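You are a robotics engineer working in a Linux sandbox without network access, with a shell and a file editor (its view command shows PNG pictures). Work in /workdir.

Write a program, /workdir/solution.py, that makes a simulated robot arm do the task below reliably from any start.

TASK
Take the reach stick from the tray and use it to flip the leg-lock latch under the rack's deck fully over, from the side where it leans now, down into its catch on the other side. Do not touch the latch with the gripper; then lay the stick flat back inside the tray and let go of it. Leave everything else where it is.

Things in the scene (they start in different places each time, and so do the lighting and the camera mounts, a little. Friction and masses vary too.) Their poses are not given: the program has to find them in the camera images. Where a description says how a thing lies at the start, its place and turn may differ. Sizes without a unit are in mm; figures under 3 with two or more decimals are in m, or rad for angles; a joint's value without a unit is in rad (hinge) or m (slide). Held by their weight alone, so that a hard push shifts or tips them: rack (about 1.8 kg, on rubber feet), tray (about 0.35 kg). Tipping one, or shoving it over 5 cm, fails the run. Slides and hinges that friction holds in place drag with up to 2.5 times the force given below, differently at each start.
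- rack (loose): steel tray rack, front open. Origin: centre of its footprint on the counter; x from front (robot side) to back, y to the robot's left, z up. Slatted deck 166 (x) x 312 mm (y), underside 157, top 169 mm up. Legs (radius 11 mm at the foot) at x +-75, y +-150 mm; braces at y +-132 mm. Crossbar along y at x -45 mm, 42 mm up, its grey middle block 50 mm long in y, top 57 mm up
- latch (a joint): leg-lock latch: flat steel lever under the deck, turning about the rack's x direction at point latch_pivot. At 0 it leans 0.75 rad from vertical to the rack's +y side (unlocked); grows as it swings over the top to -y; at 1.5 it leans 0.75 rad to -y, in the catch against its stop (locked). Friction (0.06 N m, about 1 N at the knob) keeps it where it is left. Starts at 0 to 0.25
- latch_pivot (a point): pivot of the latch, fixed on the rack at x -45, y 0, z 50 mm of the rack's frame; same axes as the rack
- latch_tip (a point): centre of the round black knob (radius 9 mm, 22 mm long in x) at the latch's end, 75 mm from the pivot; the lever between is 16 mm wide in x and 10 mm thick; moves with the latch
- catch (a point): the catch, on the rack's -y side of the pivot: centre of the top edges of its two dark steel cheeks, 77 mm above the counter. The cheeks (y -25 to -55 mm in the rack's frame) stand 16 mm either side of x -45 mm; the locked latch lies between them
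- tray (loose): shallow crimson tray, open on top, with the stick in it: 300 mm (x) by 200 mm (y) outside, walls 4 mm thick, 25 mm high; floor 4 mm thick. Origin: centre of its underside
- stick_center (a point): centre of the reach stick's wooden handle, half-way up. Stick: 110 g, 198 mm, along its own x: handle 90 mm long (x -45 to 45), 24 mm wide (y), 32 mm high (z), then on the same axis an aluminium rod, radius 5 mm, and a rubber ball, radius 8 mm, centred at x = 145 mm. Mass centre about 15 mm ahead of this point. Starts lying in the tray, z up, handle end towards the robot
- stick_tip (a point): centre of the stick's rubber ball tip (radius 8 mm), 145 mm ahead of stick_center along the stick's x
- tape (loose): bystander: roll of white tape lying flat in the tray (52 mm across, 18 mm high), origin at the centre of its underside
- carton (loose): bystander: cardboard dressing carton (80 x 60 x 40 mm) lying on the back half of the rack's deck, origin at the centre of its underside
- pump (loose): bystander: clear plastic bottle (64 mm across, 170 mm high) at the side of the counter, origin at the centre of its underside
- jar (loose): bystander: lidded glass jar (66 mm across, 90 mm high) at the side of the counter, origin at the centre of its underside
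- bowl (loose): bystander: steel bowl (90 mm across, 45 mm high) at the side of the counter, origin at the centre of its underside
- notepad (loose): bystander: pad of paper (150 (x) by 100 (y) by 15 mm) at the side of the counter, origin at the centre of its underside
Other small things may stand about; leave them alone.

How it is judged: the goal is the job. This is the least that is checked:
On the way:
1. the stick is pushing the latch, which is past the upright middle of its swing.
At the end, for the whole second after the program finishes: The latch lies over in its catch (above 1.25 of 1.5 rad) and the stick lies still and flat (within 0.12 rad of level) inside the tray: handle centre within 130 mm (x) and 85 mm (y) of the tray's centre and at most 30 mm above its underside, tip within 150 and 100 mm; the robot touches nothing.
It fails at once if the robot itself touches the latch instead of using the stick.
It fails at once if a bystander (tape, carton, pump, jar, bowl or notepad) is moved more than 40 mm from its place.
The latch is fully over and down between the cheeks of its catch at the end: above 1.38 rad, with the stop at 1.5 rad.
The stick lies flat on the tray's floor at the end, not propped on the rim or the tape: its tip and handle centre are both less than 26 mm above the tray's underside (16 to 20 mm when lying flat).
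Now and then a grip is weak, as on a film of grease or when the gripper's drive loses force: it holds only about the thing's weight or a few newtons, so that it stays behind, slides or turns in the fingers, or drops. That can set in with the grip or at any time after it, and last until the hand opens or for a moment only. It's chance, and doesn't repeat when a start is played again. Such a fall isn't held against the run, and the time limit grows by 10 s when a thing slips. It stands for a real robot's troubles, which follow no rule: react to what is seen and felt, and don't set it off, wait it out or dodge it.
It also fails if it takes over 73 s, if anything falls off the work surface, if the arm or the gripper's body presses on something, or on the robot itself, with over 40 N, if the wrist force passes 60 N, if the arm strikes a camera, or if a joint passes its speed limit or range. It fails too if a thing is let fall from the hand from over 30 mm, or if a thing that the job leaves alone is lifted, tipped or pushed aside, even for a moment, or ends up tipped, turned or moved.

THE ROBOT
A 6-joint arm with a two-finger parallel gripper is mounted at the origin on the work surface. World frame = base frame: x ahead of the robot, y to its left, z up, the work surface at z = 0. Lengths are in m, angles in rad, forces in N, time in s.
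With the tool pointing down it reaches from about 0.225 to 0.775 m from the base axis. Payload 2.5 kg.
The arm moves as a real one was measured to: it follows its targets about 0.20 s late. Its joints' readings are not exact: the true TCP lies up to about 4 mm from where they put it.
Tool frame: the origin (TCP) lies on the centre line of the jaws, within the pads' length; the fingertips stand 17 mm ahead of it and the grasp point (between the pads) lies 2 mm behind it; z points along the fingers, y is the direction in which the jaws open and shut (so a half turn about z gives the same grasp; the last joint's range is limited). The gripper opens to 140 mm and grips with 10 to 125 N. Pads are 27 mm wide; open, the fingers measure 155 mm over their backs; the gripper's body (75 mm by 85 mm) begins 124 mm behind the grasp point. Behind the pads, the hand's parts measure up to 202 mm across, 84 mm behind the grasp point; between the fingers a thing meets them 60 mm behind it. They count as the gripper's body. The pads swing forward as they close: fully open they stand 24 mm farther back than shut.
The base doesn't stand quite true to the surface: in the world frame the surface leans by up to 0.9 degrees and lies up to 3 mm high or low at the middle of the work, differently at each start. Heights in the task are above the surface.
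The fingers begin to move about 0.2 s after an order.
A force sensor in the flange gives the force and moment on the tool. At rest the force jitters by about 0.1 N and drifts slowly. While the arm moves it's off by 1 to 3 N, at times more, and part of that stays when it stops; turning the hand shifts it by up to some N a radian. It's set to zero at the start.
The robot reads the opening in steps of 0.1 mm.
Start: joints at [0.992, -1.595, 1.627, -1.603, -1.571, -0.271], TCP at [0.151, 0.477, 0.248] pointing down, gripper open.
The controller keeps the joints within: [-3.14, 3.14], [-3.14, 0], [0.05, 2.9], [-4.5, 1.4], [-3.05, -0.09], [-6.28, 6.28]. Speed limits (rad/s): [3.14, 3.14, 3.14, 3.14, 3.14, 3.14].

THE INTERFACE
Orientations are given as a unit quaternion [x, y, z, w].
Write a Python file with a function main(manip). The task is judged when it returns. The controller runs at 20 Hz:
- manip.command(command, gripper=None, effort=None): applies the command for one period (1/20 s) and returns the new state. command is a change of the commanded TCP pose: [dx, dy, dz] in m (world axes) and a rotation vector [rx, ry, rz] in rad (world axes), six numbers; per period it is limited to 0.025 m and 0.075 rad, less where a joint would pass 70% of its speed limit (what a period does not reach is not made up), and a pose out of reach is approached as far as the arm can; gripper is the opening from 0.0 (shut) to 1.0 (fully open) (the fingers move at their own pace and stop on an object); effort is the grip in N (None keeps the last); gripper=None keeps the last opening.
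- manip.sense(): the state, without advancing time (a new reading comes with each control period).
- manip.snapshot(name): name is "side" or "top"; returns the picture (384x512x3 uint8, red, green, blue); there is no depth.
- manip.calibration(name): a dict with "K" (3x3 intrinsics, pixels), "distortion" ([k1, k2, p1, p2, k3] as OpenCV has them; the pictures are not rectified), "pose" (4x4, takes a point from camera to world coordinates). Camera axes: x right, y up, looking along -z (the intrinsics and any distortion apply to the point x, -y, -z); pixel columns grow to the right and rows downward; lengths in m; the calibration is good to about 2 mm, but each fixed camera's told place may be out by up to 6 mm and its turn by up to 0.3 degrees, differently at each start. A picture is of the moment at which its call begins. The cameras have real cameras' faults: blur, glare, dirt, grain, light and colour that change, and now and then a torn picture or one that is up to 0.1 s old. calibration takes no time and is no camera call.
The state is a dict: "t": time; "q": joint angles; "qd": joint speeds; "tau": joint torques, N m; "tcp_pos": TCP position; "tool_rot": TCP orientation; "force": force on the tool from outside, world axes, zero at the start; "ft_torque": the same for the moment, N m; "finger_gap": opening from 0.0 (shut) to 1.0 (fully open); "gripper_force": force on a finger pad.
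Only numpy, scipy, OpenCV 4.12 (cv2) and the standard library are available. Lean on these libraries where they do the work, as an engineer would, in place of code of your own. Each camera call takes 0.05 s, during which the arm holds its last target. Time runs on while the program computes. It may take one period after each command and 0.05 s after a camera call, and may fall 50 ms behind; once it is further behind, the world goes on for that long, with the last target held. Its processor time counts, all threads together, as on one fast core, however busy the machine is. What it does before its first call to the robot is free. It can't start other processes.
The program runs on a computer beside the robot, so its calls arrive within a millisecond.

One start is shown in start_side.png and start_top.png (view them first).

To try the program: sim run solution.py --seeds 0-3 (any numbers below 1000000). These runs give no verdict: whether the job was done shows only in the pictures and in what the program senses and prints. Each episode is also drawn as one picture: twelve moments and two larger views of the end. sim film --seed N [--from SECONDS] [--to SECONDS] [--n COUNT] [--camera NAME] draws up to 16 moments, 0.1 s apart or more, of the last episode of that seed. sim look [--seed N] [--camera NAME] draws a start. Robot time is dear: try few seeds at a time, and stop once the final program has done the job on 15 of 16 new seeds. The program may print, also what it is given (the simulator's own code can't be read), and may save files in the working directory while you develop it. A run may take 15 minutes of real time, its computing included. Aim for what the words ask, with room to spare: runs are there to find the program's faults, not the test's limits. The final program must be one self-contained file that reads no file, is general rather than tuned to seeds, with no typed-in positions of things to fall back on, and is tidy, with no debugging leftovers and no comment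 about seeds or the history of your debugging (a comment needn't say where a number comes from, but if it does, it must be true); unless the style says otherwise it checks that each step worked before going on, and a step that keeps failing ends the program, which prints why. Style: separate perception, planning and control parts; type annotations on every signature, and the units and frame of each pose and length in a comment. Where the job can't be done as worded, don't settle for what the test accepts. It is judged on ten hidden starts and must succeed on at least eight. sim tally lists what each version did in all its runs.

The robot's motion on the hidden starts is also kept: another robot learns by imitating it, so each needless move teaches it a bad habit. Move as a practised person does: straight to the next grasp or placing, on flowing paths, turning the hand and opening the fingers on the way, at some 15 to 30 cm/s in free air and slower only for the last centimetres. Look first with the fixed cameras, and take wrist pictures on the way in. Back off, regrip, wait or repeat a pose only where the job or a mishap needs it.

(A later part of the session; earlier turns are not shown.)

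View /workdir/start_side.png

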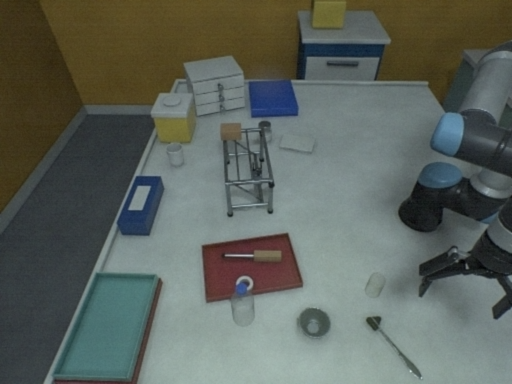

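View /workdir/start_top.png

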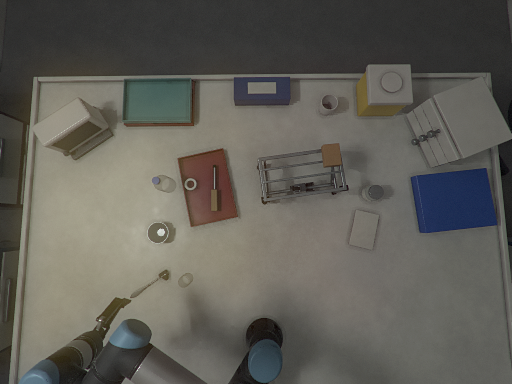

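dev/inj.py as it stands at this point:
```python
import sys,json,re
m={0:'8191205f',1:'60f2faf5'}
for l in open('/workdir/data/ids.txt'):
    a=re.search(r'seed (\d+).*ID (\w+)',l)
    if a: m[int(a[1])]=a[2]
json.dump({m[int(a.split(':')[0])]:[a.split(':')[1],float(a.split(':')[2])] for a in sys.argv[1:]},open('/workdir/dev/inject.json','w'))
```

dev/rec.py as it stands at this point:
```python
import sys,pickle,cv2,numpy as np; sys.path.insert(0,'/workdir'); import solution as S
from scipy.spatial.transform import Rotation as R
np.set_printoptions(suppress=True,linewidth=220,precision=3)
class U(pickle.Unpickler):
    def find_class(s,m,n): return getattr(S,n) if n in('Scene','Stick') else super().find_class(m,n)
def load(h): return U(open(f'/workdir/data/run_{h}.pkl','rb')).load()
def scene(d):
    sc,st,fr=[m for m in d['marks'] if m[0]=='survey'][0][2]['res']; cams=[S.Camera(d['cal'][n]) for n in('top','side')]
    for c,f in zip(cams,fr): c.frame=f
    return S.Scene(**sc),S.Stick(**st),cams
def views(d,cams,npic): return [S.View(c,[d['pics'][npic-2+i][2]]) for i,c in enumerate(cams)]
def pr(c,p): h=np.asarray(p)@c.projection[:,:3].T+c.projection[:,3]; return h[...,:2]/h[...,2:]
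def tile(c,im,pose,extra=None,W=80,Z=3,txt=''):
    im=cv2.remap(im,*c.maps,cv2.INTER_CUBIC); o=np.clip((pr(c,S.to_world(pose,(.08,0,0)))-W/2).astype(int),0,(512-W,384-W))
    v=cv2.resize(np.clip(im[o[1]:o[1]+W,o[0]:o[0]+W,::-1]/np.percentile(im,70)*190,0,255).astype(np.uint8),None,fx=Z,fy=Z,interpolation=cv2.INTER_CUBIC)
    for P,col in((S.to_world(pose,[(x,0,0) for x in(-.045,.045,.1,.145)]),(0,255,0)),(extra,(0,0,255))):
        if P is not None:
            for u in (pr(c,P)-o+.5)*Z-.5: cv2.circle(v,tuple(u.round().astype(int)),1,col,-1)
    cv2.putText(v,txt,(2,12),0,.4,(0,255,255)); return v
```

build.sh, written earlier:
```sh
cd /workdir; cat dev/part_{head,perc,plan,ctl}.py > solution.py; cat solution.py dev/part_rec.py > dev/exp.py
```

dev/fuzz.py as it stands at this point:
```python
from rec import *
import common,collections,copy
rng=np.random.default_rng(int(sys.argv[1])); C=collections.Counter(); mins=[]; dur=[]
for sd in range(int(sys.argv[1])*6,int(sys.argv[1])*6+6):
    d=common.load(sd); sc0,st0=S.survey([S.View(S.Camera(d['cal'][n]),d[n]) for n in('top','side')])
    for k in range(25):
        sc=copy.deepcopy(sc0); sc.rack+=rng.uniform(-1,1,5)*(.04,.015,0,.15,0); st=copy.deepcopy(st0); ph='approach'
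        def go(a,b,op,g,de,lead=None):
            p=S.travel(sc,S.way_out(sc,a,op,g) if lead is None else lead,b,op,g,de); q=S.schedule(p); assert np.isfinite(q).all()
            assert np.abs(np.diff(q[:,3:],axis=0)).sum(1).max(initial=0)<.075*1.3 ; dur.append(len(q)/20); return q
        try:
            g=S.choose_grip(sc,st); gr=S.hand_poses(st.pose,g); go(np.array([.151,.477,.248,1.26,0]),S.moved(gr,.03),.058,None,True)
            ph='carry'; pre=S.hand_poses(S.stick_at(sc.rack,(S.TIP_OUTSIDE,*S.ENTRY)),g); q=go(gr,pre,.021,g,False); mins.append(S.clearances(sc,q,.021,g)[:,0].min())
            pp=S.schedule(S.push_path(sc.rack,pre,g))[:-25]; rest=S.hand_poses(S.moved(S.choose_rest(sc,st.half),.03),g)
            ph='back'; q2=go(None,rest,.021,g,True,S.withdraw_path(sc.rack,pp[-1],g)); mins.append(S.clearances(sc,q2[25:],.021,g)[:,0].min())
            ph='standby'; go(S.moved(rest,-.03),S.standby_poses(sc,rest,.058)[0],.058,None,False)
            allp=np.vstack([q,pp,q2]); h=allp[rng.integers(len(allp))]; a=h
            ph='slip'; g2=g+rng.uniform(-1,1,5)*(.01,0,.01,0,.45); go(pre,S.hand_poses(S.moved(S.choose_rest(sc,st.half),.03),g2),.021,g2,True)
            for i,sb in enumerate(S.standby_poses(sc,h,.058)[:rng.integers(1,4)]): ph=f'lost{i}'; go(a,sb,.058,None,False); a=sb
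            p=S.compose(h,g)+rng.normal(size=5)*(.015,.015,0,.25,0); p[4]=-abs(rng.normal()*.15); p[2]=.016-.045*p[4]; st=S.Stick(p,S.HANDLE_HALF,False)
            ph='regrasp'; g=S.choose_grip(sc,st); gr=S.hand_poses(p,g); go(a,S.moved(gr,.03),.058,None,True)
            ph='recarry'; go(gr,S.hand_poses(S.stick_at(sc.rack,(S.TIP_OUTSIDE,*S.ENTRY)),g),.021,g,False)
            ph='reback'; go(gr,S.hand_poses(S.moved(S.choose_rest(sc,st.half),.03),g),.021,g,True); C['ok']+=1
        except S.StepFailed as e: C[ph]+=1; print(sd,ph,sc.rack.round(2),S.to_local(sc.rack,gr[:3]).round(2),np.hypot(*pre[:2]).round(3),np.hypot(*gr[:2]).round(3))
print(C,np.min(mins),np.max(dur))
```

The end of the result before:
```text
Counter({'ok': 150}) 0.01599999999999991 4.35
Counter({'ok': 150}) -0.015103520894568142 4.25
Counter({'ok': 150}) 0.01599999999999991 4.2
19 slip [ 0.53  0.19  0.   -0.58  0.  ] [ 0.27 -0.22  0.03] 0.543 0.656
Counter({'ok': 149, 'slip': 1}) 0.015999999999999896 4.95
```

```bash
cd /workdir/dev; sed -i "s/^            pp=S.schedule/            if mins[-1]<.01: print(sd,mins[-1],sc.rack,sc.pumps,pre,S.clearances(sc,np.array([gr,pre]),.021,g))\n            pp=S.schedule/" fuzz.py; sed -i "s/^            ph='standby'/            if mins[-1]<.01: print('back',sd,mins[-1],S.clearances(sc,q2[25:],.021,g)[:,0].argmin())\n            ph='standby'/" fuzz.py; OPENBLAS_NUM_THREADS=1 python3 fuzz.py 1
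```

```text
7 -0.01493125035215697 [ 0.679  0.167  0.    -0.638  0.   ] [array([0.597, 0.426])] [ 0.531  0.373  0.096 -0.638  0.   ] [[ 0.106 -0.035  0.418]
 [-0.015  0.029  0.419]]
7 -0.015103520894568142 [ 0.686  0.165  0.    -0.611  0.   ] [array([0.597, 0.426])] [ 0.532  0.368  0.096 -0.611  0.   ] [[ 0.097 -0.035  0.418]
 [-0.015  0.029  0.417]]
Counter({'ok': 150}) -0.015103520894568142 4.25
```

```bash
cd /workdir/dev; python3 inj.py 20:drop:5.0 21:drop:5.6 22:drop:1.3 23:sag:7.0; cd ..; sim run dev/exp.py --seeds 20-23 | grep -v drawn
```

```text
seed 20: ran (30.44 s, 0.64 s of it while the program computed)
  peaks (forces smoothed over 0.04 s; joint_speed as a share of its limit): {'wrist_N': 16.7, 'joint_speed': 0.34}
  printed:
    inject ['drop', 5.0]
       grip [-10.  -3. -15.   0.   0.]
       grip None
       grip None
     11.0 s  the held stick does not show; going by touch
     11.1 s  the stick slipped out of the fingers
     12.8 s  taking the stick again
       grip [-19.  -2. -14.   0.   0.]
     22.1 s  the latch's stop was felt at 1.58 rad
     29.1 s  the latch's knob is seen at 1.20 rad
     29.1 s  done: the latch is in its catch and the stick lies in the tray
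    ID df72adfa
seed 21: ran (23.25 s, 0.45 s of it while the program computed)
  peaks (forces smoothed over 0.04 s; joint_speed as a share of its limit): {'wrist_N': 16.78, 'joint_speed': 0.28}
  printed:
    inject ['drop', 5.6]
       grip [-17.   5. -17.   0.   0.]
      9.5 s  the latch's stop was felt at 1.49 rad
     10.6 s  the stick slipped out of the fingers
     12.2 s  the latch's knob is seen at 1.50 rad
     12.2 s  taking the stick again
     21.9 s  the latch's knob is seen at 1.45 rad
     21.9 s  done: the latch is in its catch and the stick lies in the tray
    ID a19c57d7
seed 22: ran (14.95 s, 0.45 s of it while the program computed)
  peaks (forces smoothed over 0.04 s; joint_speed as a share of its limit): {'wrist_N': 6.27, 'joint_speed': 0.27}
  printed:
    inject ['drop', 1.3]
      6.8 s  the grip went weak; setting the stick down for a fresh one
      7.0 s  the stick slipped out of the fingers
    giving up: the stick is nowhere to be seen
    ID 88af5481
seed 23: ran (21.59 s, 0.44 s of it while the program computed)
  peaks (forces smoothed over 0.04 s; joint_speed as a share of its limit): {'wrist_N': 11.75, 'joint_speed': 0.26}
  printed:
    inject ['sag', 7.0]
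       grip [-19.  -1. -11.   0.   0.]
       grip [-18.  -1. -10.   0.   0.]
       grip [-17.  -3. -14.   0.   0.]
     13.8 s  the latch's stop was felt at 1.59 rad
     20.2 s  the latch's knob is seen at 1.40 rad
     20.2 s  done: the latch is in its catch and the stick lies in the tray
    ID dcca1f3f
4 run
```

```bash
cd /workdir/dev; python3 - <<'E'
from rec import *
d=load('88af5481'); sc,st,cams=scene(d); T=[]
for n,t,m in d['marks']:
    if n=='find_lying_stick' and m['npic']>6:
        V=views(d,cams,m['npic']); print(t,[(p.round(2),s.round(3)) for p,s in V[0].blobs('wood',.08,.03) if s[0]>.03])
        T.append(np.vstack([cv2.resize(d['pics'][m['npic']-2+i][2][100:320,130:400,::-1],None,fx=2.3,fy=2.3,interpolation=cv2.INTER_CUBIC) for i in(0,1)]))
cv2.imwrite('/tmp/z.png',np.hstack(T[::2]))
E
```

View /tmp/z.png

```text
8.3667 [(array([0.75, 0.16, 0.03, 0.23, 0.  ]), array([0.101, 0.07 ]))]
8.6667 [(array([0.75, 0.16, 0.03, 0.24, 0.  ]), array([0.099, 0.069]))]
10.375 [(array([0.75, 0.16, 0.03, 0.24, 0.  ]), array([0.1  , 0.069]))]
10.675 [(array([0.75, 0.16, 0.03, 0.24, 0.  ]), array([0.1  , 0.069]))]
13.2833 [(array([0.75, 0.16, 0.03, 0.24, 0.  ]), array([0.1 , 0.07]))]
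13.5833 [(array([0.75, 0.16, 0.03, 0.24, 0.  ]), array([0.099, 0.069]))]
```

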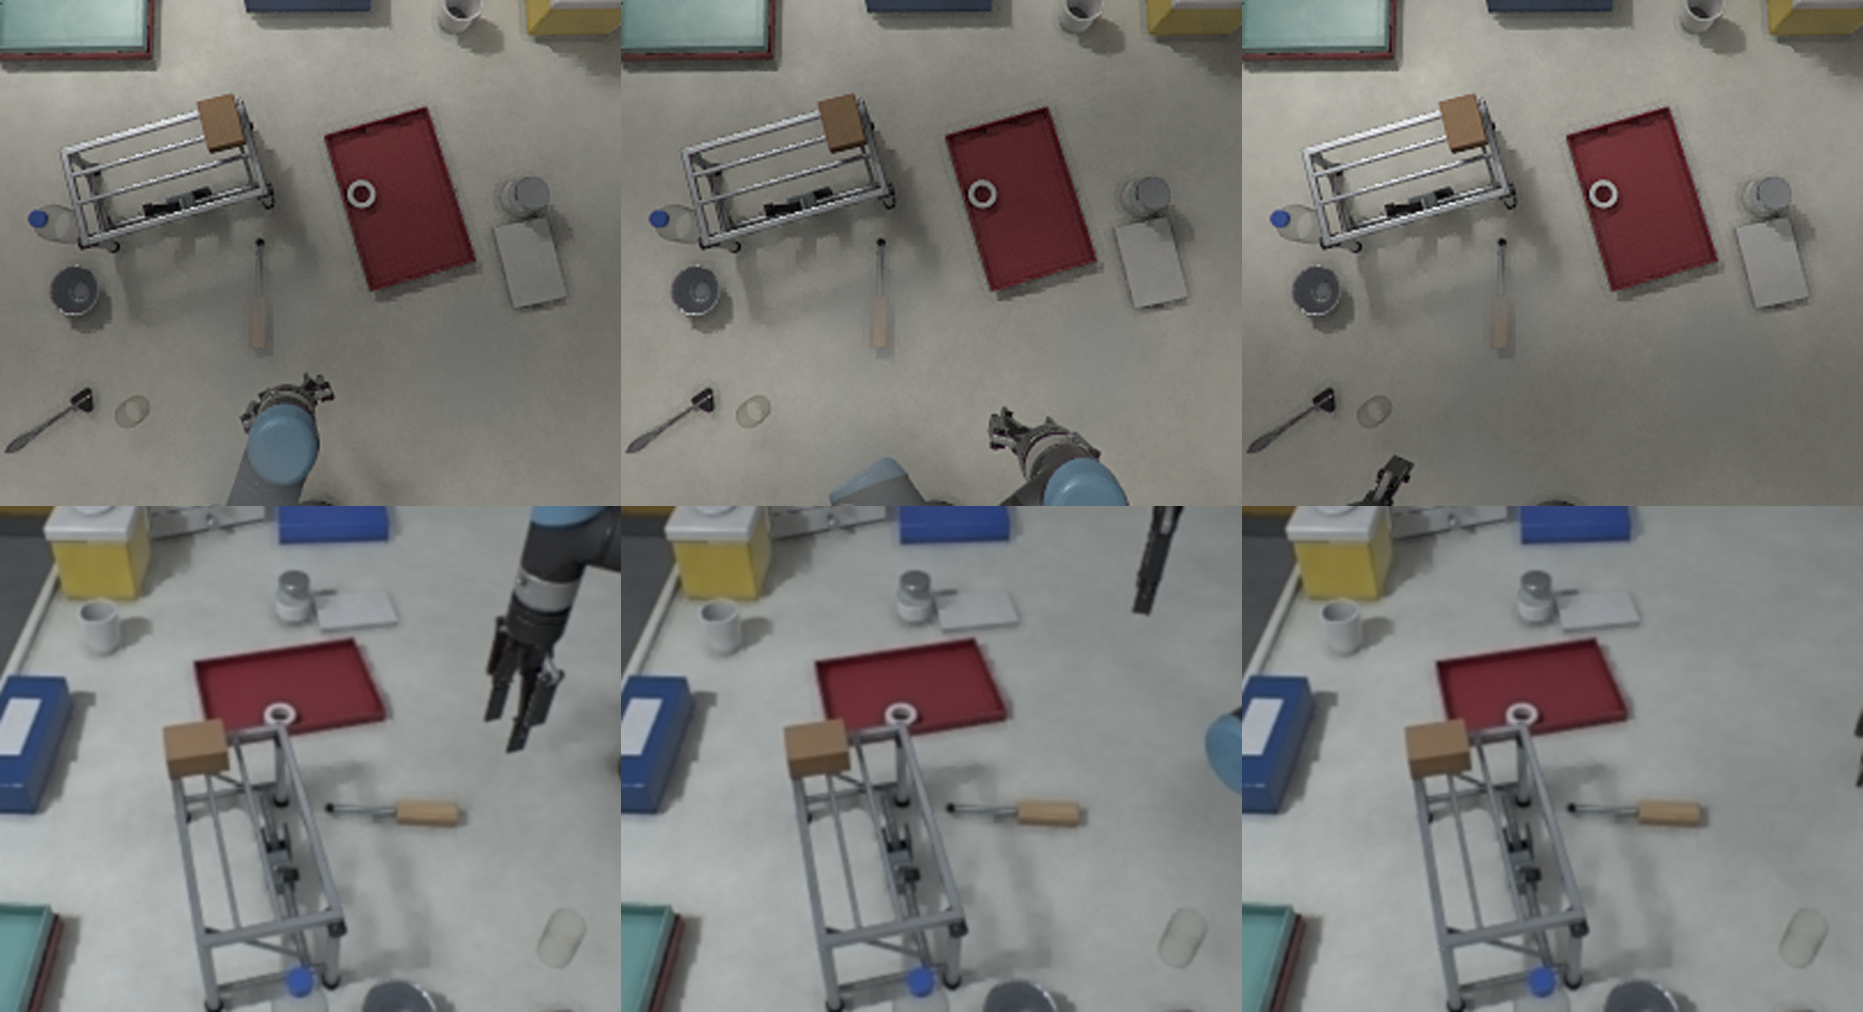

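```bash
cd /workdir; cat dev/part_head.py dev/part_perc.py
```

```bash
cd /workdir; cat dev/part_plan.py
```

```bash
cd /workdir; cat dev/part_ctl.py; cat dev/rec.py dev/t9.py dev/build.sh dev/part_rec.py
```

```text
"""Flip a rack's leg-lock latch with a reach stick, then lay the stick back in its tray.

Conventions: lengths in m, angles in rad, forces in N, times in s. The world frame is the
robot's base frame. A "pose" is the vector (x, y, z, yaw, pitch) in the world frame unless its
comment says otherwise; positive pitch dips the pose's x axis. A "frame" is the same as a
4x4 matrix. The hand's pose has its origin at the TCP, its z axis up along the fingers and its
y axis along the jaws' travel, so a hand pointing down has pitch 0.
"""
from __future__ import annotations

from collections import deque
from dataclasses import dataclass
from itertools import product
from operator import itemgetter
from typing import Any, Callable, Sequence

import cv2
import numpy as np
from scipy.interpolate import BSpline
from scipy.spatial import ConvexHull
from scipy.spatial.transform import Rotation

Array = np.ndarray
Vector = Sequence[float] | Array

# ======================================================================================
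# The things' shapes, each in its own frame (m, rad)
# ======================================================================================

TRAY_HALF = np.array([0.150, 0.100])
TRAY_HEIGHT = 0.025
TRAY_WALL = 0.004  # also the thickness of its floor
TAPE_RADIUS, TAPE_HEIGHT = 0.026, 0.018
PUMP_RADIUS, PUMP_HEIGHT = 0.032, 0.170

HANDLE_HALF = np.array([0.045, 0.012, 0.016])
HANDLE_ON_SIDE = HANDLE_HALF[[0, 2, 1]]
ROD_RADIUS, BALL_RADIUS = 0.005, 0.008
TIP_X = 0.145  # centre of the ball
BALANCE_X = 0.015  # mass centre

RACK_HALF = np.array([0.086, 0.162])  # footprint, feet included
DECK_TOP, CARTON_TOP = 0.169, 0.209
PIVOT = np.array([-0.045, 0.0, 0.050])
LATCH_LEAN, LATCH_STOP = 0.75, 1.5  # lean from upright at angle 0; angle at the stop
KNOB_ARM, KNOB_RADIUS, KNOB_HALF_LENGTH = 0.075, 0.009, 0.011
LEVER_HALF_THICKNESS = 0.005
DECK_BARS_X = (-0.077, -0.012, 0.035, 0.077)  # rails and slats, measured in pictures
DECK_BARS_Z = 0.164
RACK_FEET = [(x, y) for x in (-0.075, 0.075) for y in (-0.150, 0.150)]
RACK_BARS = (  # (one end, other end, radius)
    [((x, -0.14, DECK_BARS_Z), (x, 0.14, DECK_BARS_Z), radius)
     for x, radius in zip(DECK_BARS_X, (0.006, 0.004, 0.004, 0.006))]
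    + [((-0.065, y, z), (0.065, y, z), radius)
       for y in (-0.15, 0.15) for z, radius in ((DECK_BARS_Z, 0.0065), (0.040, 0.0045))]
    + [((x, y, 0.02), (x, y, 0.14), 0.008) for x, y in RACK_FEET]
    + [((-0.041, y, 0.05), (0.060, y, 0.15), 0.004) for y in (-0.132, 0.132)]
    + [((-0.045, -0.125, 0.042), (-0.045, 0.125, 0.042), 0.006)]
)


class StepFailed(Exception):
    """A step cannot be done; the message says why."""


# ======================================================================================
# Geometry and search, shared by perception and planning
# ======================================================================================

def frames(poses: Vector) -> Array:
    """Frames (..., 4, 4) of poses (..., 5)."""
    poses = np.asarray(poses, float)
    flat = poses.reshape(-1, 5)
    out = np.tile(np.eye(4), (len(flat), 1, 1))
    cos_yaw, cos_pitch = np.cos(flat[:, 3:]).T
    sin_yaw, sin_pitch = np.sin(flat[:, 3:]).T
    out[:, :3, 0] = np.column_stack([cos_yaw * cos_pitch, sin_yaw * cos_pitch, -sin_pitch])
    out[:, :2, 1] = np.column_stack([-sin_yaw, cos_yaw])
    out[:, :3, 2] = np.column_stack([cos_yaw * sin_pitch, sin_yaw * sin_pitch, cos_pitch])
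    out[:, :3, 3] = flat[:, :3]
    return out.reshape(poses.shape[:-1] + (4, 4))


def to_world(pose: Vector, points: Vector) -> Array:
    """Points (m) given in the frame of `pose`, in the world frame."""
    frame = frames(pose)
    return np.asarray(points) @ frame[:3, :3].T + frame[:3, 3]


def to_local(pose: Vector, points: Vector) -> Array:
    """World points (m) in the frame of `pose`."""
    frame = frames(pose)
    return (np.asarray(points) - frame[:3, 3]) @ frame[:3, :3]


def moved(pose: Array, up: float, ahead: float = 0.0) -> Array:
    """`pose` shifted along its own z and x axes (m)."""
    return np.append(to_world(pose, (ahead, 0, up)), pose[3:])


def compose(hand: Array, grip: Array) -> Array:
    """Pose(s) of the stick, from the hand's pose and `grip`, the stick's pose(s) in its frame."""
    return np.concatenate([to_world(hand, grip[..., :3]), hand[3:] + grip[..., 3:]], axis=-1)


def wrap(angle: float, period: float = 2 * np.pi) -> float:
    """The equivalent angle (rad) nearest to zero."""
    return (angle + period / 2) % period - period / 2


def maximise(score: Callable[[Array], Array], centre: Vector, span: Vector,
             count: int = 200, rounds: int = 8) -> tuple[Array, float]:
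    """Best vector near centre +- span and its score; `score` rates a whole batch at a time.

    Sampling that closes in on the best candidates copes with the side peaks of thin bars,
    at a fixed cost in time.
    """
    rng = np.random.default_rng(0)
    centre, span = np.asarray(centre, float), np.asarray(span, float)
    pool = np.vstack([centre, centre + span * rng.uniform(-1, 1, (5 * count, len(centre)))])
    scores = score(pool)
    for level in range(rounds):
        best = np.argsort(-scores)[:max(3, 20 - 3 * level)]
        spread = 0.15 * 0.68 ** level * span
        fresh = rng.normal(pool[rng.choice(best, count)], spread)
        fresh = np.clip(fresh, centre - span, centre + span)
        pool, scores = np.vstack([pool[best], fresh]), np.append(scores[best], score(fresh))
    return pool[scores.argmax()], float(scores.max())


# ======================================================================================
# Perception: shapes are fitted to the pictures by the contrast across their outlines
# ======================================================================================

EDGE_REACH = 0.0025  # m, how far to either side of an outline the contrast is read
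SEARCH_AREA = (0.15, 0.90, -0.60, 0.60)  # m, world x and y limits of the reachable counter


@dataclass
class Scene:
    """The things that stay where they are."""

    tray: Array  # pose
    rack: Array  # pose
    tape: Array  # m, world: centre of its top face
    pumps: list[Array]  # m, world x and y


@dataclass
class Stick:
    """The stick where it lies."""

    pose: Array  # of the handle's centre
    half: Array  # m, half the handle's length, width and height as it lies
    in_tray: bool  # flat on the tray's floor, on neither the rim nor the tape


class Camera:
    """A fixed camera's pinhole model, valid for its rectified pictures."""

    def __init__(self, calibration: dict[str, Any]) -> None:
        self.intrinsics = np.asarray(calibration["K"], float)
        # OpenCV camera axes to world (m)
        self.frame = np.asarray(calibration["pose"], float) @ np.diag([1.0, -1.0, -1.0, 1.0])
        self.maps = cv2.initUndistortRectifyMap(
            self.intrinsics, np.asarray(calibration["distortion"], float), None,
            self.intrinsics, (512, 384), cv2.CV_32FC1)

    @property
    def eye(self) -> Array:
        """The camera's place (m, world)."""
        return self.frame[:3, 3]

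    @property
    def projection(self) -> Array:
        """3x4 matrix from world points (m) to pixels."""
        return self.intrinsics @ np.linalg.inv(self.frame)[:3]


class View:
    """A rectified picture, split into channels that are relative to the counter's colour."""

    def __init__(self, camera: Camera, pictures: Sequence[Array]) -> None:
        self.camera = camera
        picture = pictures[0]
        if len(pictures) == 3:  # their median drops a torn picture
            a, b, c = pictures
            picture = np.maximum(np.minimum(a, b), np.minimum(np.maximum(a, b), c))
        picture = cv2.remap(picture, *camera.maps, cv2.INTER_CUBIC)
        middle = picture[100:300:4, 130:400:4]  # mostly bare counter
        counter = np.median(middle.reshape(-1, 3), axis=0)
        red, green, blue = (cv2.GaussianBlur(plane.astype(np.float32), (3, 3), 0.5) / float(level)
                            for plane, level in zip(cv2.split(picture), counter))
        grey = (red + green + blue) / 3
        self.channels = {
            "dark": -np.log(grey + 0.1),
            "white": np.minimum(green, blue),
            "crimson": red - 2 * green + blue,
            "wood": np.maximum(np.minimum(green, red) - blue, 0) / (grey + 0.4),
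            "blue": (blue - red) / (grey + 0.4),
        }

    def sample(self, channel: str, poses: Array, points: Array) -> Array:
        """Values (n, m) at m points (m, own frame) of a thing put in each of n poses."""
        matrices = (self.camera.projection @ frames(poses)).astype(np.float32)
        homogeneous = np.vstack([points.T, np.ones(len(points))]).astype(np.float32)
        u, v, w = matrices.transpose(1, 0, 2) @ homogeneous
        return cv2.remap(self.channels[channel], u / w, v / w, cv2.INTER_LINEAR,
                         borderMode=cv2.BORDER_REPLICATE)

    def plan(self, channel: str, height: float, cell: float) -> Array:
        """Map of the search area at `height` (m) in cells of `cell` (m); x along the rows."""
        x0, x1, y0, y1 = SEARCH_AREA
        to_plane = np.array([[cell, 0, x0], [0, cell, y0], [0, 0, height], [0, 0, 1]])
        return cv2.warpPerspective(
            self.channels[channel], self.camera.projection @ to_plane,
            (round((x1 - x0) / cell), round((y1 - y0) / cell)),
            flags=cv2.INTER_LINEAR | cv2.WARP_INVERSE_MAP, borderMode=cv2.BORDER_REPLICATE)

    def blobs(self, channel: str, level: float, height: float) -> list[tuple[Array, Array]]:
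        """Patches above `level`, taken to lie at `height` (m), as (pose, length and width in m)."""
        cell = 0.003  # m
        mask = cv2.GaussianBlur(self.plan(channel, height, cell), (0, 0), 1.0) > level
        contours, _ = cv2.findContours(mask.astype(np.uint8), cv2.RETR_EXTERNAL,
                                       cv2.CHAIN_APPROX_SIMPLE)
        found = []
        for centre, size, degrees in map(cv2.minAreaRect, contours):
            yaw = wrap(np.radians(degrees + 90 * (size[0] < size[1])), np.pi)
            place = np.array(SEARCH_AREA[::2]) + cell * np.array(centre)
            found.append((np.array([*place, height, yaw, 0.0]), cell * (np.sort(size)[::-1] + 1)))
        return found


def box_corners(centre: Vector, half: Vector) -> Array:
    """Corners of a box (m)."""
    return np.asarray(centre) + np.asarray(half) * np.array(list(product((-1, 1), repeat=3)))


def cylinder_rims(radius: float, half_length: float) -> Array:
    """Points (m) on both rims of a cylinder along its own x axis."""
    return np.array([(end, radius * np.cos(angle), radius * np.sin(angle))
                     for end in (-half_length, half_length) for angle in np.arange(12) * np.pi / 6])


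def outline_probes(corners: Array, eye: Array, count: int) -> Array:
    """Points just inside, then just outside a convex part's outline (m, the part's frame)."""
    rays = corners - eye
    axes = np.linalg.svd(rays.mean(axis=0)[None])[2]
    seen = (rays @ axes[1:].T) / (rays @ axes[0])[:, None]
    loop = ConvexHull(seen).vertices
    loop = np.append(loop, loop[0])
    run = np.append(0, np.cumsum(np.linalg.norm(np.diff(seen[loop], axis=0), axis=1)))
    at = (np.arange(count) + 0.5) / count * run[-1]
    points = np.column_stack([np.interp(at, run, column) for column in corners[loop].T])
    normals = np.cross(np.diff(corners[loop], axis=0)[np.searchsorted(run, at) - 1], points - eye)
    normals /= np.linalg.norm(normals, axis=1, keepdims=True)
    normals *= np.sign(np.sum(normals * (points - corners.mean(axis=0)), axis=1, keepdims=True))
    return np.vstack([points - EDGE_REACH * normals, points + EDGE_REACH * normals])


def bar_probes(bars: Sequence[tuple[Vector, Vector, float]], eye: Array, piece: float) -> Array:
    """Like outline_probes, for both flanks of round bars, with 4 points per `piece` (m)."""
    inside, outside = [], []
    for start, end, radius in bars:
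        axis = np.subtract(end, start)
        count = 4 * max(1, round(np.linalg.norm(axis) / piece))
        points = start + np.outer((np.arange(count) + 0.5) / count, axis)
        normals = np.cross(axis, points - eye)
        normals /= np.linalg.norm(normals, axis=1, keepdims=True)
        for side in (-normals, normals):
            inside.append(points + (radius - EDGE_REACH) * side)
            outside.append(points + (radius + EDGE_REACH) * side)
    return np.vstack(inside + outside)


def contrast(view: View, channel: str, poses: Array, probes: Array) -> Array:
    """Inside minus outside, for each pose and each run of 4 probes."""
    inside, outside = np.hsplit(view.sample(channel, poses, probes), 2)
    step = inside - outside
    return (step[:, 0::4] + step[:, 1::4] + step[:, 2::4] + step[:, 3::4]) / 4


def patch_score(view: View, channel: str, poses: Array, probes: Array, scale: float) -> Array:
    """Evidence for a part that stands out in `channel`; contrast above `scale` counts less."""
    return np.arcsinh(contrast(view, channel, poses, probes) / scale).mean(axis=1)


def bar_score(view: View, poses: Array, probes: Array) -> Array:
    """Evidence for shiny bars, which may be lighter or darker than what lies behind them."""
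    return np.log1p((contrast(view, "dark", poses, probes) / 0.05) ** 2).mean(axis=1)


def fit_tray(view: View, guess: Array, span: Vector) -> Array:
    """The tray's pose as one camera sees it, within `span` of the pose `guess`."""
    corners = box_corners((0, 0, TRAY_HEIGHT / 2), (*TRAY_HALF, TRAY_HEIGHT / 2))
    probes = outline_probes(corners, to_local(guess, view.camera.eye), 128)
    return maximise(lambda poses: patch_score(view, "crimson", poses, probes, 0.05),
                    guess, span, count=120)[0]


def find_tray(top: View) -> Array:
    """The tray's rough pose; glare may wash out part of it."""
    patches = [(np.abs(size - 2 * TRAY_HALF).sum(), pose * (1, 1, 0, 1, 1))
               for level in (0.06, 0.12, 0.24)
               for pose, size in top.blobs("crimson", level, TRAY_HEIGHT)]
    misfit, pose = min(patches, key=itemgetter(0), default=(np.inf, None))
    if misfit > 0.12:
        raise StepFailed("the tray is not to be seen")
    return pose if misfit < 0.02 else fit_tray(top, pose, (0.05, 0.05, 0, 0.3, 0))


def align_cameras(views: Sequence[View], seen: Sequence[Array]) -> Array:
    """Shift the cameras to agree on a thing each has `seen` at a pose; gives the mean pose.

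    The cameras' errors are independent, so the mean is better than either, and afterwards
    things close to this one can be triangulated relative to it.
    """
    mean = np.mean(seen, axis=0)
    for view, pose in zip(views, seen):
        view.camera.frame[:2, 3] += mean[:2] - pose[:2]
    return mean


def find_tape(top: View, tray: Array) -> Array:
    """Centre of the tape's top face (m, world)."""
    angles = np.arange(16) * np.pi / 8
    ring = TAPE_RADIUS * np.column_stack([np.cos(angles), np.sin(angles), np.zeros(16)])

    def score(places: Array) -> Array:
        poses = np.pad(to_world(tray, places), ((0, 0), (0, 2)))
        band, hole = (top.sample("white", poses, share * ring) for share in (0.8, 0.3))
        return band.mean(axis=1) - band.std(axis=1) - hole.mean(axis=1)

    place, found = maximise(score, (0, 0, TRAY_WALL + TAPE_HEIGHT),
                            (*(TRAY_HALF - TAPE_RADIUS), 0), count=500)
    if found < 0.1:
        raise StepFailed("the tape is not to be seen in the tray")
    return to_world(tray, place)


def find_pumps(top: View) -> list[Array]:
    """Places (m, world x and y) of whatever looks like the tall bottle's blue cap."""
    return [pose[:2] for pose, size in top.blobs("blue", 0.12, PUMP_HEIGHT - 0.01)
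            if size[1] > 0.015 and size[0] < 0.05]


def edge_directions(view: View, cell: float) -> Array:
    """Map at the deck's height of the cosine and sine of twice the gradient's direction.

    The doubled angle makes both flanks of a bar count alike.
    """
    plan = cv2.GaussianBlur(view.plan("dark", DECK_BARS_Z, cell), (0, 0), 0.5)
    gx, gy = cv2.Sobel(plan, cv2.CV_32F, 1, 0), cv2.Sobel(plan, cv2.CV_32F, 0, 1)
    power = gx * gx + gy * gy
    power += 9 * np.median(power)
    return np.array([cv2.GaussianBlur(part / power, (0, 0), 0.9)
                     for part in (gx * gx - gy * gy, 2 * gx * gy)])


def find_deck(views: Sequence[View]) -> Array:
    """The rack's rough pose, from the edges of its deck; its open front faces the robot."""
    cell = 0.005  # m
    cos2, sin2 = sum(edge_directions(view, cell) for view in views)
    shape = np.array(cos2.shape[::-1])
    size = 2 * (max(cos2.shape),)
    rail, end, end_y = (round(span / cell) for span in (0.305, 0.155, 0.150))  # in cells
    candidates = []
    for yaw in np.arange(-1.2, 1.21, 0.06):
        turn = cv2.getRotationMatrix2D(tuple(shape / 2), np.degrees(yaw), 1)
        turn[:, 2] += (size - shape) / 2
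        across = cv2.warpAffine(cv2.addWeighted(cos2, np.cos(2 * yaw), sin2, np.sin(2 * yaw), 0),
                                turn, size)
        rails, ends = cv2.blur(across, (1, rail)), -cv2.blur(across, (end, 1))
        score = (sum(np.roll(rails, -round(x / cell), axis=1) for x in DECK_BARS_X)
                 + sum(np.roll(ends, side * end_y, axis=0) for side in (-1, 1)))
        _, best, _, where = cv2.minMaxLoc(score)
        place = SEARCH_AREA[::2] + cell * (cv2.invertAffineTransform(turn) @ (*where, 1))
        candidates.append((best, *place, 0.0, yaw, 0.0))
    return np.array(max(candidates)[1:])


def fit_rack(view: View, guess: Array, span: Vector) -> tuple[Array, float]:
    """The rack's pose as one camera sees it, within `span` of the pose `guess`, and its score."""
    eye = to_local(guess, view.camera.eye)
    bars = bar_probes(RACK_BARS, eye, 0.05)
    towards = 0.008 * eye[:2] / np.hypot(*eye[:2])
    toes = np.insert(RACK_FEET + towards, 2, 0.005, axis=1)  # the black feet's near sides

    def score(poses: Array) -> Array:
        return bar_score(view, poses, bars) + view.sample("dark", poses, toes).mean(axis=1)

    return maximise(score, guess, span, count=300)


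def see_latch_angle(views: Sequence[View], rack: Array) -> float:
    """The latch's rough angle (rad), from where its black knob is."""
    angles = np.linspace(0, LATCH_STOP, 31)
    lean = LATCH_LEAN - angles
    knobs = PIVOT + KNOB_ARM * np.column_stack([0 * lean, np.sin(lean), np.cos(lean)])
    poses = np.column_stack([to_world(rack, knobs), np.tile(rack[3:], (len(angles), 1))])
    knob = cylinder_rims(KNOB_RADIUS, KNOB_HALF_LENGTH)
    score = 0
    for view in views:
        probes = outline_probes(knob, to_local(poses.mean(axis=0), view.camera.eye), 24)
        score += (patch_score(view, "dark", poses, probes, 0.2)
                  + view.sample("dark", poses, 0.5 * knob).mean(axis=1))
    return float(angles[np.argmax(score)])


class StickModel:
    """Rates poses of the stick near the pose `guess`; `half` is half the handle's size (m)."""

    # m, stick's frame: points spread over the ball, and the rod as a bar
    BALL = BALL_RADIUS * Rotation.create_group("I").apply((0.6, 0.48, 0.64)) + (TIP_X, 0, 0)
    ROD = [((HANDLE_HALF[0] + 0.005, 0, 0), (TIP_X - BALL_RADIUS - 0.003, 0, 0), ROD_RADIUS)]

    def __init__(self, views: Sequence[View], guess: Array, half: Array) -> None:
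        eyes = [to_local(guess, view.camera.eye) for view in views]
        self.parts = [(view, outline_probes(box_corners((0, 0, 0), half), eye, 48),
                       bar_probes(self.ROD, eye, 0.03), outline_probes(self.BALL, eye, 16))
                      for view, eye in zip(views, eyes)]

    def evidence(self, poses: Array) -> Array:
        """Evidence by view, by part (handle, rod, ball) and by pose."""
        return np.array([(patch_score(view, "wood", poses, handle, 0.03),
                          0.3 * bar_score(view, poses, rod),
                          0.5 * patch_score(view, "dark", poses, ball, 0.1))
                         for view, handle, rod, ball in self.parts])

    def score(self, poses: Array) -> Array:
        """All the evidence for each pose."""
        return self.evidence(poses).sum(axis=(0, 1))

    def is_at(self, pose: Array, least_handle: float) -> bool:
        """Whether rod and ball show at this pose, and the handle with at least this evidence."""
        handle, rod, ball = self.evidence(pose[None])[..., 0].max(axis=0)
        return handle > least_handle and rod > 0.25 and rod + ball > 1.1


def room_in_tray(scene: Scene, sticks: Array, points: Array) -> tuple[Array, Array]:
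    """How far (m) inside the tray's walls, and from the tape, points on a stick come to lie.

    `points` are in the stick's frame (m); the results have a row for each pose in `sticks`.
    """
    frame = frames(sticks)
    places = points @ frame[:, :3, :3].transpose(0, 2, 1) + frame[:, None, :3, 3]
    inside = TRAY_HALF - TRAY_WALL - np.abs(to_local(scene.tray, places)[..., :2])
    return (inside.min(axis=-1),
            np.linalg.norm((places - scene.tape)[..., :2], axis=-1) - TAPE_RADIUS)


def stick_room(scene: Scene, sticks: Array, half: Array) -> Array:
    """The space (m) between the stick and the tray's walls or the tape, for each pose."""
    outline = [(x, side * half[1], 0) for x in (-half[0], 0, half[0]) for side in (-1, 1)]
    outline += [(x, side * ROD_RADIUS, 0) for x in (0.07, 0.095, 0.12, TIP_X + BALL_RADIUS)
                for side in (-1, 1)]
    return np.minimum(*room_in_tray(scene, sticks, np.array(outline))).min(axis=1)


def find_lying_stick(views: Sequence[View], scene: Scene, expected: Array | None) -> Stick | None:
    """The stick wherever it lies; it is also sought at the pose `expected`, if there is one."""
    def best_fit(guesses: Sequence[Array], halves: Sequence[Array],
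                 span: Vector) -> tuple[Array, Array]:
        fits = [(*maximise(StickModel(views, guess, half).score, guess, span, count=80), half)
                for guess, half in product(guesses, halves)]
        pose, _, half = max(fits, key=itemgetter(1))
        return pose, half

    if expected is None:  # comb the tray for its shape, in case glare hides the wood's colour
        middle = moved(scene.tray, TRAY_WALL + HANDLE_HALF[2], -TIP_X / 3)
        expected, _ = maximise(StickModel(views, middle, HANDLE_HALF).score, middle,
                               (0.07, 0.07, 0, 0.6, 0), count=600, rounds=5)
    guesses = [expected]
    for pose, size in views[0].blobs("wood", 0.08, 0.03):
        if 0.06 < size[0] < 0.11 and 0.015 < size[1] < 0.05:
            guesses += [np.array([*pose[:2], 0.02, wrap(pose[3] + turn), 0]) for turn in (0, np.pi)]
    pose, _ = best_fit(guesses, [HANDLE_HALF], (0.012, 0.012, 0.01, 0.12, 0))
    pose, half = best_fit([pose], [HANDLE_HALF, HANDLE_ON_SIDE], (0.004, 0.004, 0.004, 0.04, 0))
    # Clear of the walls and the tape it can only lie flat; anywhere else it may be propped up.
    in_tray = bool(stick_room(scene, pose[None], half)[0] > -0.002)
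    if not in_tray:
        pose, _ = best_fit([moved(pose, 0.01)], [half], (0.012, 0.012, 0.025, 0.1, 0.45))
    if not StickModel(views, pose, half).is_at(pose, 0.5):
        return None
    if abs(pose[4]) < 0.08:
        pose[4] = 0.0
    floor = TRAY_WALL * np.all(np.abs(to_local(scene.tray, pose[:3])[:2]) < TRAY_HALF)
    lowest = floor + half[2] + half[0] * abs(np.sin(pose[4]))
    # The pictures' height is rough, and too deep a grasp is felt whereas too shallow a one is not.
    pose[2] = lowest if in_tray else max(lowest, pose[2] - 0.007)
    return Stick(pose, half, in_tray)


def see_grip(views: Sequence[View], hand: Array, grip: Array, half: Array) -> Array | None:
    """The stick's pose in the hand's frame, last known as `grip`; None if it doesn't show."""
    def grips(shapes: Array) -> Array:  # a shape: the ball's place (m, hand's frame), and pitch
        axes = np.column_stack([np.cos(shapes[:, 3]), 0 * shapes[:, 3], -np.sin(shapes[:, 3])])
        return np.column_stack([shapes[:, :3] - TIP_X * axes, 0 * shapes[:, 3], shapes[:, 3]])

    def refine(near: Array, pitch_span: float) -> tuple[Array, float]:
        model = StickModel(views, compose(hand, near), half)
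        shape, found = maximise(lambda shapes: model.score(compose(hand, grips(shapes))),
                                (*to_world(near, (TIP_X, 0, 0)), near[4]),
                                (0.012, 0.011, 0.012, pitch_span), count=80)
        fitted = grips(shape[None])[0]
        return fitted, found if model.is_at(compose(hand, fitted), 0.2) else -np.inf

    anywhere = StickModel(views, compose(hand, grip), half)
    rough, _ = maximise(lambda batch: anywhere.score(compose(hand, batch)),
                        (-0.005, 0, -0.01, 0, 0), (0.045, 0.008, 0.03, 0, 0.9), count=400)
    (kept, kept_score), (slipped, slipped_score) = refine(grip, 0.0), refine(rough, 0.08)
    if max(kept_score, slipped_score) == -np.inf:
        return None
    return slipped if slipped_score > kept_score + 0.5 else kept


def survey(views: Sequence[View]) -> tuple[Scene, Stick]:
    """Everything the job needs from the first look; `views` are the top and the side one."""
    top, side = views
    rough = find_tray(top)
    tray = align_cameras(views, [fit_tray(view, rough, (0.025, 0.025, 0, 0.06, 0))
                                 for view in views])
    scene = Scene(tray, find_deck(views), find_tape(top, tray), find_pumps(top))
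    stick = find_lying_stick(views, scene, None)
    if stick is None:
        raise StepFailed("the stick is not to be seen")
    from_top, top_score = fit_rack(top, scene.rack, (0.014, 0.02, 0, 0.06, 0))
    from_side, side_score = fit_rack(side, from_top, (0.012, 0.022, 0, 0.03, 0))
    if top_score + side_score < 2.5:
        raise StepFailed("the rack is not to be seen")
    scene.rack = align_cameras(views, [from_top, from_side])
    return scene, stick
```

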